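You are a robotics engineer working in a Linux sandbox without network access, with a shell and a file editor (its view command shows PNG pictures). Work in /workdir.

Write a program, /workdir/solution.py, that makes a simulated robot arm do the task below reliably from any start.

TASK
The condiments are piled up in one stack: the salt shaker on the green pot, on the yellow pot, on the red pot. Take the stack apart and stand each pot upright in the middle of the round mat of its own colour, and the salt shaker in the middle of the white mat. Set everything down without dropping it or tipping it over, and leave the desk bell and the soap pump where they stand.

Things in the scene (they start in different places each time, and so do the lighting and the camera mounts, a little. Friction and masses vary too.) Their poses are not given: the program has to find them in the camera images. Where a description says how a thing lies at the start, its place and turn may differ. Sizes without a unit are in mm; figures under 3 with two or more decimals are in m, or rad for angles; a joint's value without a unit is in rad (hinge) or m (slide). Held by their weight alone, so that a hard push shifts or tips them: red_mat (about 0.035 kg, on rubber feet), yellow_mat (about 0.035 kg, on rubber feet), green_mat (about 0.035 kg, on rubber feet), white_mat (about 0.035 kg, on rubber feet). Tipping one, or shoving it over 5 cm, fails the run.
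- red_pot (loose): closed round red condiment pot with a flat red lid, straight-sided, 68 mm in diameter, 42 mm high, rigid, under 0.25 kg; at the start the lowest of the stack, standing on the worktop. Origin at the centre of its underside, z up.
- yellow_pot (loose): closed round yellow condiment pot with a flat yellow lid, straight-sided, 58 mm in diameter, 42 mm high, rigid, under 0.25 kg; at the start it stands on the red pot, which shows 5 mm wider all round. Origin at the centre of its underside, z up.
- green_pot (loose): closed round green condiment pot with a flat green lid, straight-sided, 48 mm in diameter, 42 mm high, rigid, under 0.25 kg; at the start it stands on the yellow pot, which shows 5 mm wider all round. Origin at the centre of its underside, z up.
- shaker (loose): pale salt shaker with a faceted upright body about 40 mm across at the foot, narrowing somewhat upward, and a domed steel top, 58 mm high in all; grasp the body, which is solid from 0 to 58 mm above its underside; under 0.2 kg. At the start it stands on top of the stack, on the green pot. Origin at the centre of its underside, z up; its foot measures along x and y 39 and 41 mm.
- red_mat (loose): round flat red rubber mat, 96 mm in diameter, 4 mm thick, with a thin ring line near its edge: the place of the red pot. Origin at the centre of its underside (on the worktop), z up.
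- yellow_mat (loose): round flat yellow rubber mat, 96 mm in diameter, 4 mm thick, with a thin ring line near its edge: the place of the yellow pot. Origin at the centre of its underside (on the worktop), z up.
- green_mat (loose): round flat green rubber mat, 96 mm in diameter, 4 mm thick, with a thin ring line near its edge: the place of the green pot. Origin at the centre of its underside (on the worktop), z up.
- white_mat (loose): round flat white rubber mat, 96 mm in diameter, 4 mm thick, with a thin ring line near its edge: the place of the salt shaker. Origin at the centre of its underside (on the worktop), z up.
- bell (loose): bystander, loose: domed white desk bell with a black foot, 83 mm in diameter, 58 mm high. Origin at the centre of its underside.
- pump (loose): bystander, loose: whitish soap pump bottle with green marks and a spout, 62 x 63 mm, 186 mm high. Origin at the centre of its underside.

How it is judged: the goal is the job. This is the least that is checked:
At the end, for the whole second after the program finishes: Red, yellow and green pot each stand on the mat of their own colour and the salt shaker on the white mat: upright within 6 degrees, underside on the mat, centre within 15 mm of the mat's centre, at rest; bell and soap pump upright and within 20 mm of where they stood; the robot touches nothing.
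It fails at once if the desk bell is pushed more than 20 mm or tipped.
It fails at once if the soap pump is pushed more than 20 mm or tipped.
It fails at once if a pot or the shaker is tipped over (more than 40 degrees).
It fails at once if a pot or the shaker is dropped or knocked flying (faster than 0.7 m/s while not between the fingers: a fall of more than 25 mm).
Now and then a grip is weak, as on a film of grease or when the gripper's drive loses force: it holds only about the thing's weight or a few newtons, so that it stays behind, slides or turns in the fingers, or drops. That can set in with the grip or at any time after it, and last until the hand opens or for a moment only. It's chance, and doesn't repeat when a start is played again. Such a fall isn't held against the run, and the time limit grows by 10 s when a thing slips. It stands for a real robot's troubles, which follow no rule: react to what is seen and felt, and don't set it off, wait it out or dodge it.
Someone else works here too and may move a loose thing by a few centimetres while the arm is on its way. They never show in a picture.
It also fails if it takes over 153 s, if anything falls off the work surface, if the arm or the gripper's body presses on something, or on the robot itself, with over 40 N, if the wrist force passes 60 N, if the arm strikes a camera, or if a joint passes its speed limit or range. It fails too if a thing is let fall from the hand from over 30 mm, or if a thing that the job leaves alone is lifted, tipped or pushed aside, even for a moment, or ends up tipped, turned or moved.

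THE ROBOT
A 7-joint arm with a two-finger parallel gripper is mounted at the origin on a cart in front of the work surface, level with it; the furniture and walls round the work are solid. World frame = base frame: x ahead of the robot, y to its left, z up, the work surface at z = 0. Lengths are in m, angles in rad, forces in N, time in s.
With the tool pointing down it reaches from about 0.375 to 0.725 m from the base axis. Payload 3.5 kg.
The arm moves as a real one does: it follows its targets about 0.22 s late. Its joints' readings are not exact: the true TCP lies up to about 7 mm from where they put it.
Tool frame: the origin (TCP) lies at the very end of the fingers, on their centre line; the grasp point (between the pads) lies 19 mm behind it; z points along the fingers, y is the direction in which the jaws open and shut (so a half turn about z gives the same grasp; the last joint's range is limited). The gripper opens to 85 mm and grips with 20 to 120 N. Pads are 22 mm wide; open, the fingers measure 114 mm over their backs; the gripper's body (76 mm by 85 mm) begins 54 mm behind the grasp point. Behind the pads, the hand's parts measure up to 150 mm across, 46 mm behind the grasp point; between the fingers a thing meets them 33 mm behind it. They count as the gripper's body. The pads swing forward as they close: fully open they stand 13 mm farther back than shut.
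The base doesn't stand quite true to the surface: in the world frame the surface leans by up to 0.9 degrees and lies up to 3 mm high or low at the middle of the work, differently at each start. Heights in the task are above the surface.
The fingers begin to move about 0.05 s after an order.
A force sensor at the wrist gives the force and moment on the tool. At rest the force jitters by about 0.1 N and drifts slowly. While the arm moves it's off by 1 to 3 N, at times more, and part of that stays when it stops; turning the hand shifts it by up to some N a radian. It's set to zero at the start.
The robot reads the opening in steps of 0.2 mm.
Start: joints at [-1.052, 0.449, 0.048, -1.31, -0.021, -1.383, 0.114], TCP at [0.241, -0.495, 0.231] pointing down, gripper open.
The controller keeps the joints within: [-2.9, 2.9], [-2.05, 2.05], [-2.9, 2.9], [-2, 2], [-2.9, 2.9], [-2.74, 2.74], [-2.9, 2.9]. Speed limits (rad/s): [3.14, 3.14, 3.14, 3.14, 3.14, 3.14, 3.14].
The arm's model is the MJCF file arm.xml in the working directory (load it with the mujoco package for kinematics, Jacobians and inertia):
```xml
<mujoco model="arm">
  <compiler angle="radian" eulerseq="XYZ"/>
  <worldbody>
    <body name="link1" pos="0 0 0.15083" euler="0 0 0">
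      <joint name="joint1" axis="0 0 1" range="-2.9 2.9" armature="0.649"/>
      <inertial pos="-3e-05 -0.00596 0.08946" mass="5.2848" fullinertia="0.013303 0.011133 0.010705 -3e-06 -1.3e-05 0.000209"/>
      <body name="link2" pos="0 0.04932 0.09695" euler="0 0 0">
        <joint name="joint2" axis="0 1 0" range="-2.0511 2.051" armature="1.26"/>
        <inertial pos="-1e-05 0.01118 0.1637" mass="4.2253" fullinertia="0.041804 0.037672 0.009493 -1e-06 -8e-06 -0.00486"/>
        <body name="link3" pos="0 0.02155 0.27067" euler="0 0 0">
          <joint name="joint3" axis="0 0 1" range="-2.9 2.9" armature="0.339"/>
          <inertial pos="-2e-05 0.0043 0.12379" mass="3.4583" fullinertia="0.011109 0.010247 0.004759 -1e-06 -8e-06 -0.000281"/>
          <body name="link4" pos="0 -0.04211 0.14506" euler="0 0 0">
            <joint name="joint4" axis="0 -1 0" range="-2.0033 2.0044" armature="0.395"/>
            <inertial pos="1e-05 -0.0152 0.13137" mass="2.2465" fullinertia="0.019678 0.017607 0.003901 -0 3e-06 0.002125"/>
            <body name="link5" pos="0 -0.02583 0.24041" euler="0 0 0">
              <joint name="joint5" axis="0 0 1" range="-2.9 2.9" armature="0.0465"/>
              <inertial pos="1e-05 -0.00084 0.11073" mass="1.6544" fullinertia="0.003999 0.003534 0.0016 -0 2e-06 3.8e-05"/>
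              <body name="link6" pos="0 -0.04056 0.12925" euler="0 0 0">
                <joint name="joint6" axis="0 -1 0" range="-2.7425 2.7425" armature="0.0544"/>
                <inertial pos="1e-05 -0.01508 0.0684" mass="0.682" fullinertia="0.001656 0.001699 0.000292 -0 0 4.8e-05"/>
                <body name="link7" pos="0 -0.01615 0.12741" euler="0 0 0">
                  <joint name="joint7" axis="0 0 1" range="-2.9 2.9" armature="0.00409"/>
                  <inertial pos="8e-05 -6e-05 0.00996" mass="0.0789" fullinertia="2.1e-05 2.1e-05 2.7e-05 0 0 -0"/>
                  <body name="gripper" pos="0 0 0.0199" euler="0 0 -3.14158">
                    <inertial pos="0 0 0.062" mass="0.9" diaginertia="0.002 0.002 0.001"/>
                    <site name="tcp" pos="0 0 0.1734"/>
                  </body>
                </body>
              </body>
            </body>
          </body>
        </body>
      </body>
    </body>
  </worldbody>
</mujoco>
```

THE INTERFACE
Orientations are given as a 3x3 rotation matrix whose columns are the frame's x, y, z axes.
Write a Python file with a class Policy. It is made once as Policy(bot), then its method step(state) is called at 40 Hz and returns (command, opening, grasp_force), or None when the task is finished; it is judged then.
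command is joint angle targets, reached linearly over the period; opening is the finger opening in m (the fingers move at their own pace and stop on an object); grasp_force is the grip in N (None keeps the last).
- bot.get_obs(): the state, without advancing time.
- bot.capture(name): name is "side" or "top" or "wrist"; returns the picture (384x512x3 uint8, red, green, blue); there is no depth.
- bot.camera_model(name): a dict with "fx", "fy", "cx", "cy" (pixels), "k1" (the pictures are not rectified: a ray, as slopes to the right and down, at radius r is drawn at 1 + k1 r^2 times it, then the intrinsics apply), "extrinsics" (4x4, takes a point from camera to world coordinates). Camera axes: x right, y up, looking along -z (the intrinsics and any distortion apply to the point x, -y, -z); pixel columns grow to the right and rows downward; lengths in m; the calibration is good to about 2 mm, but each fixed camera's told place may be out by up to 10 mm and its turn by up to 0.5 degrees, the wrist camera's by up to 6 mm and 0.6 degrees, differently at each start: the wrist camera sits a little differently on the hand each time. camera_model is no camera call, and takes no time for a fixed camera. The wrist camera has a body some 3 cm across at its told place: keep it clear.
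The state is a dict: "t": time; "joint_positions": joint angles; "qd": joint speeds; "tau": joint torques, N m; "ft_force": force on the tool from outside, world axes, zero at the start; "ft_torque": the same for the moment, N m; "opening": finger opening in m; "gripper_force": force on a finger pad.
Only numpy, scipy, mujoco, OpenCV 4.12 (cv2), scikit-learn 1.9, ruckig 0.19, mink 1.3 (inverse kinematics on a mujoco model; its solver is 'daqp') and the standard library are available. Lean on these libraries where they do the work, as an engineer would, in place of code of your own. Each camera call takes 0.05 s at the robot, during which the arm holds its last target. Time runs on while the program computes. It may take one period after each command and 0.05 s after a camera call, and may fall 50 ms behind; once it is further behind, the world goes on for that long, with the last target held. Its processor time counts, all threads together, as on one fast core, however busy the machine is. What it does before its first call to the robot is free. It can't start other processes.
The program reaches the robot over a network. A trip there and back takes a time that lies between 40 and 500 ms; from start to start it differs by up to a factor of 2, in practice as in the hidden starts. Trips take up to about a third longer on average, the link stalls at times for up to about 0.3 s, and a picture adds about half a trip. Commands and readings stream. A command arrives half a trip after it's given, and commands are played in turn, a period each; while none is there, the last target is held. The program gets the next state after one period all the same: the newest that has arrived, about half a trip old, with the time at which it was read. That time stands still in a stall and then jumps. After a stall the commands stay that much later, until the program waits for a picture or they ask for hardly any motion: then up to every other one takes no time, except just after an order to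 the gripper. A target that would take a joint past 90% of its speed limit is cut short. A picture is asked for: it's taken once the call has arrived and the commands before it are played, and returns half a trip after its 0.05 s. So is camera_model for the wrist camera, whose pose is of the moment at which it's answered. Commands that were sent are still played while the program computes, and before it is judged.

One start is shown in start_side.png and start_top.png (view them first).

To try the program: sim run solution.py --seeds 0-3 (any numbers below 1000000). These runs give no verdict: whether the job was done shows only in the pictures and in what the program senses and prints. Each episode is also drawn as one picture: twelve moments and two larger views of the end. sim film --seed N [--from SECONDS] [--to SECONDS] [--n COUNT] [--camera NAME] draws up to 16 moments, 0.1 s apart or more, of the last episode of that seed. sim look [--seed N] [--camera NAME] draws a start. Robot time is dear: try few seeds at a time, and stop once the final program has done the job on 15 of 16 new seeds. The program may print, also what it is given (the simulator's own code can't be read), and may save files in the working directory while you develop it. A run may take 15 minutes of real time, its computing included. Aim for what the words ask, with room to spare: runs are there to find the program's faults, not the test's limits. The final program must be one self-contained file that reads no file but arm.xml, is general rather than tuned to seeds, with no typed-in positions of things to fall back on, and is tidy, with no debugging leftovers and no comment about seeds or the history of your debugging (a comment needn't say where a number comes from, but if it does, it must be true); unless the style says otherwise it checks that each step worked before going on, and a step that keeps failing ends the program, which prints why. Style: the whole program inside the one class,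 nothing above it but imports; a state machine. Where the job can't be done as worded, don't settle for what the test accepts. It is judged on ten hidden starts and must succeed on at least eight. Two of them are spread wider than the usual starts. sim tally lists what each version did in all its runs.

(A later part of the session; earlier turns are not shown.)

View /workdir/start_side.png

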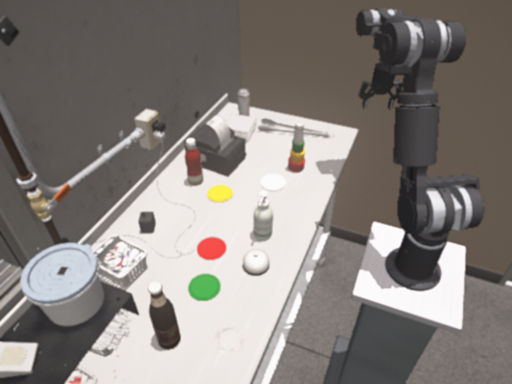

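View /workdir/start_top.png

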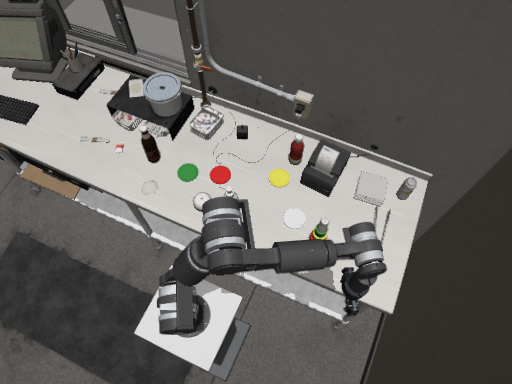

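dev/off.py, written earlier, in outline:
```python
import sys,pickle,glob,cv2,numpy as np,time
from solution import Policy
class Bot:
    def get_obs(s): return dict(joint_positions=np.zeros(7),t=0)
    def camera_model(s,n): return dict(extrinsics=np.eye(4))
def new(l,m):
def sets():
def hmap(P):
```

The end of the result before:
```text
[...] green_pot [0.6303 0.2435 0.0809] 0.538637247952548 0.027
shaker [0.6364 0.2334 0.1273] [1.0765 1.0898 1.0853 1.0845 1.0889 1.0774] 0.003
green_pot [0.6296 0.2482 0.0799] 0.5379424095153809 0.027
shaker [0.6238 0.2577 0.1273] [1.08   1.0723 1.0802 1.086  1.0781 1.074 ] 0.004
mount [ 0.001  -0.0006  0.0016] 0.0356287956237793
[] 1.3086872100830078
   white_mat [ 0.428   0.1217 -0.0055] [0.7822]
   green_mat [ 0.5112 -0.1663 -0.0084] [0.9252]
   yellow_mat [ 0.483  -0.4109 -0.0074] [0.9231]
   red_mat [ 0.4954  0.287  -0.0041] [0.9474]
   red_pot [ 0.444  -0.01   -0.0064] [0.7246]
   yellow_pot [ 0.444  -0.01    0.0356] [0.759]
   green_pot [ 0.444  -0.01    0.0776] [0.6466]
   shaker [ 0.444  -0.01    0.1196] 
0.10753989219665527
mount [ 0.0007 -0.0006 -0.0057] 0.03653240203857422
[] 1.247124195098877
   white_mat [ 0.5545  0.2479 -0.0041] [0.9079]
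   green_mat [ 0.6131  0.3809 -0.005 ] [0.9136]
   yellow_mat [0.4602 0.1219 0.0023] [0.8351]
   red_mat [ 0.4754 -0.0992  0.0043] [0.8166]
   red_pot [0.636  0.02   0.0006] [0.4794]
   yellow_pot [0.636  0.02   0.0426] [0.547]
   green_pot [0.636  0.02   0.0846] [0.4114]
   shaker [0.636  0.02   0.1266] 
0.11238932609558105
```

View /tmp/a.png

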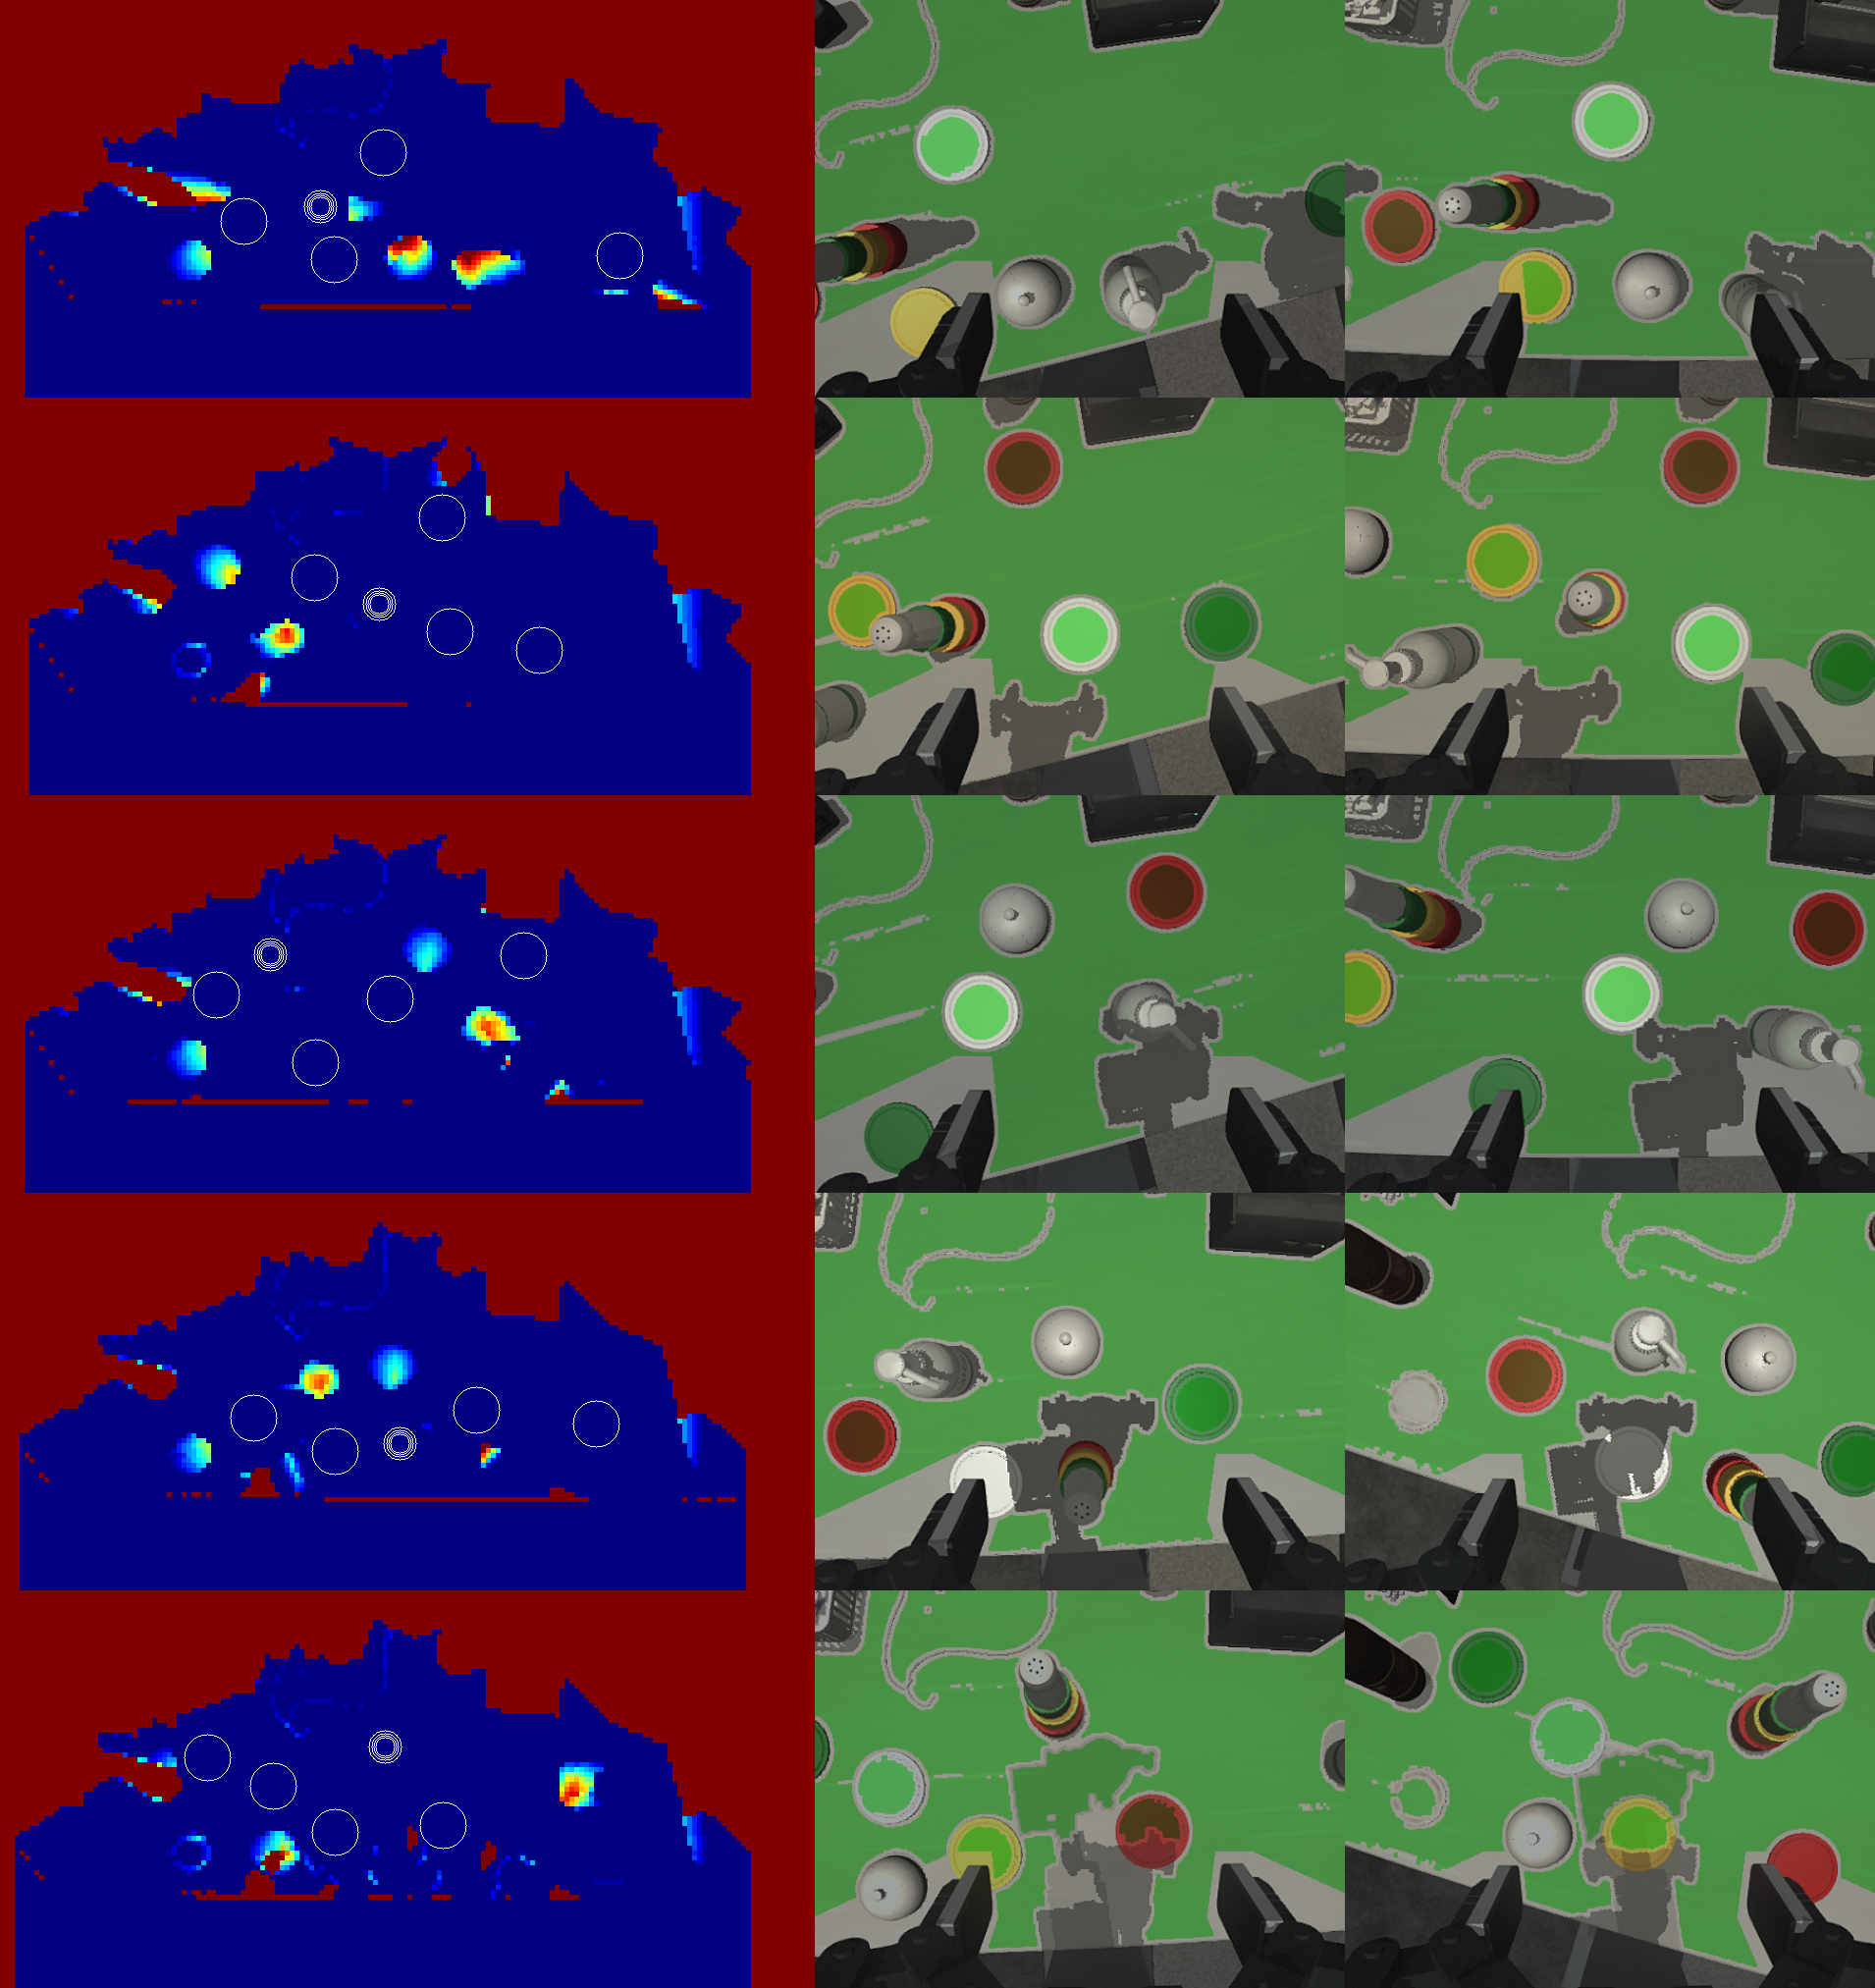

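```bash
cd /workdir; cat > dev/tri.py <<'E'
from off import *
out=[]
for P,v,c in sets():
    P.calibrate(v); P.find_scene(v)
    for nm,vs in (('close',c),('survey',v)):
        if not vs: continue
        A=np.zeros((3,3));b=np.zeros(3);n=0
        for x in vs:
            g=P.place['shaker']+[0,0,.02]; p=P.locate_shaker(x,[g],.03)
            if p is None: continue
            e=(x['tool']@P.mount)[:3,3]; d=p+[0,0,.057]-e; d/=np.linalg.norm(d); M=np.eye(3)-np.outer(d,d); A+=M; b+=M@e; n+=1
        if n>1: print(nm,n,'holes',np.linalg.solve(A,b), P.last_score.mean())
        for k in ('red_pot','yellow_pot','green_pot'): print('   ',k,P.refine(vs,k,P.place[k],.006,.02))
    b=P.refine(v,'red_pot',P.place['red_pot'],.006,.02)
    row=[]
    for x in v:
        cam=x['tool']@P.mount; u=P.project(cam,b+[0,0,.1])
        if not(60<u[0]<450 and 60<u[1]<320): continue
        im=cv2.resize(x['rgb'][...,::-1],None,fx=3,fy=3,interpolation=cv2.INTER_CUBIC).clip(0,255).astype('u1')
        a=np.linspace(0,6.28,40)
        for r,z in((.034,0),(.034,.042),(.029,.084),(.024,.126),(.015,.184)):
            for q in P.project(cam,b+np.c_[r*np.cos(a),r*np.sin(a),z+0*a]): cv2.circle(im,tuple((q*3+1).astype(int)),1,(255,0,0),-1)
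        out.append(cv2.getRectSubPix(im,(480,400),tuple(u*3)))
cv2.imwrite('/tmp/a.png',np.vstack([np.hstack(out[:4]),np.hstack(out[4:8])]))
E
PYTHONPATH=dev python dev/tri.py
```

View /tmp/a.png

```text
Traceback (most recent call last):
  File "/workdir/dev/tri.py", line 1, in <module>
    from off import *
  File "/workdir/dev/off.py", line 1, in <module>
    import sys,pickle,glob,cv2,numpy as np,time
ModuleNotFoundError: No module named 'cv2'
```

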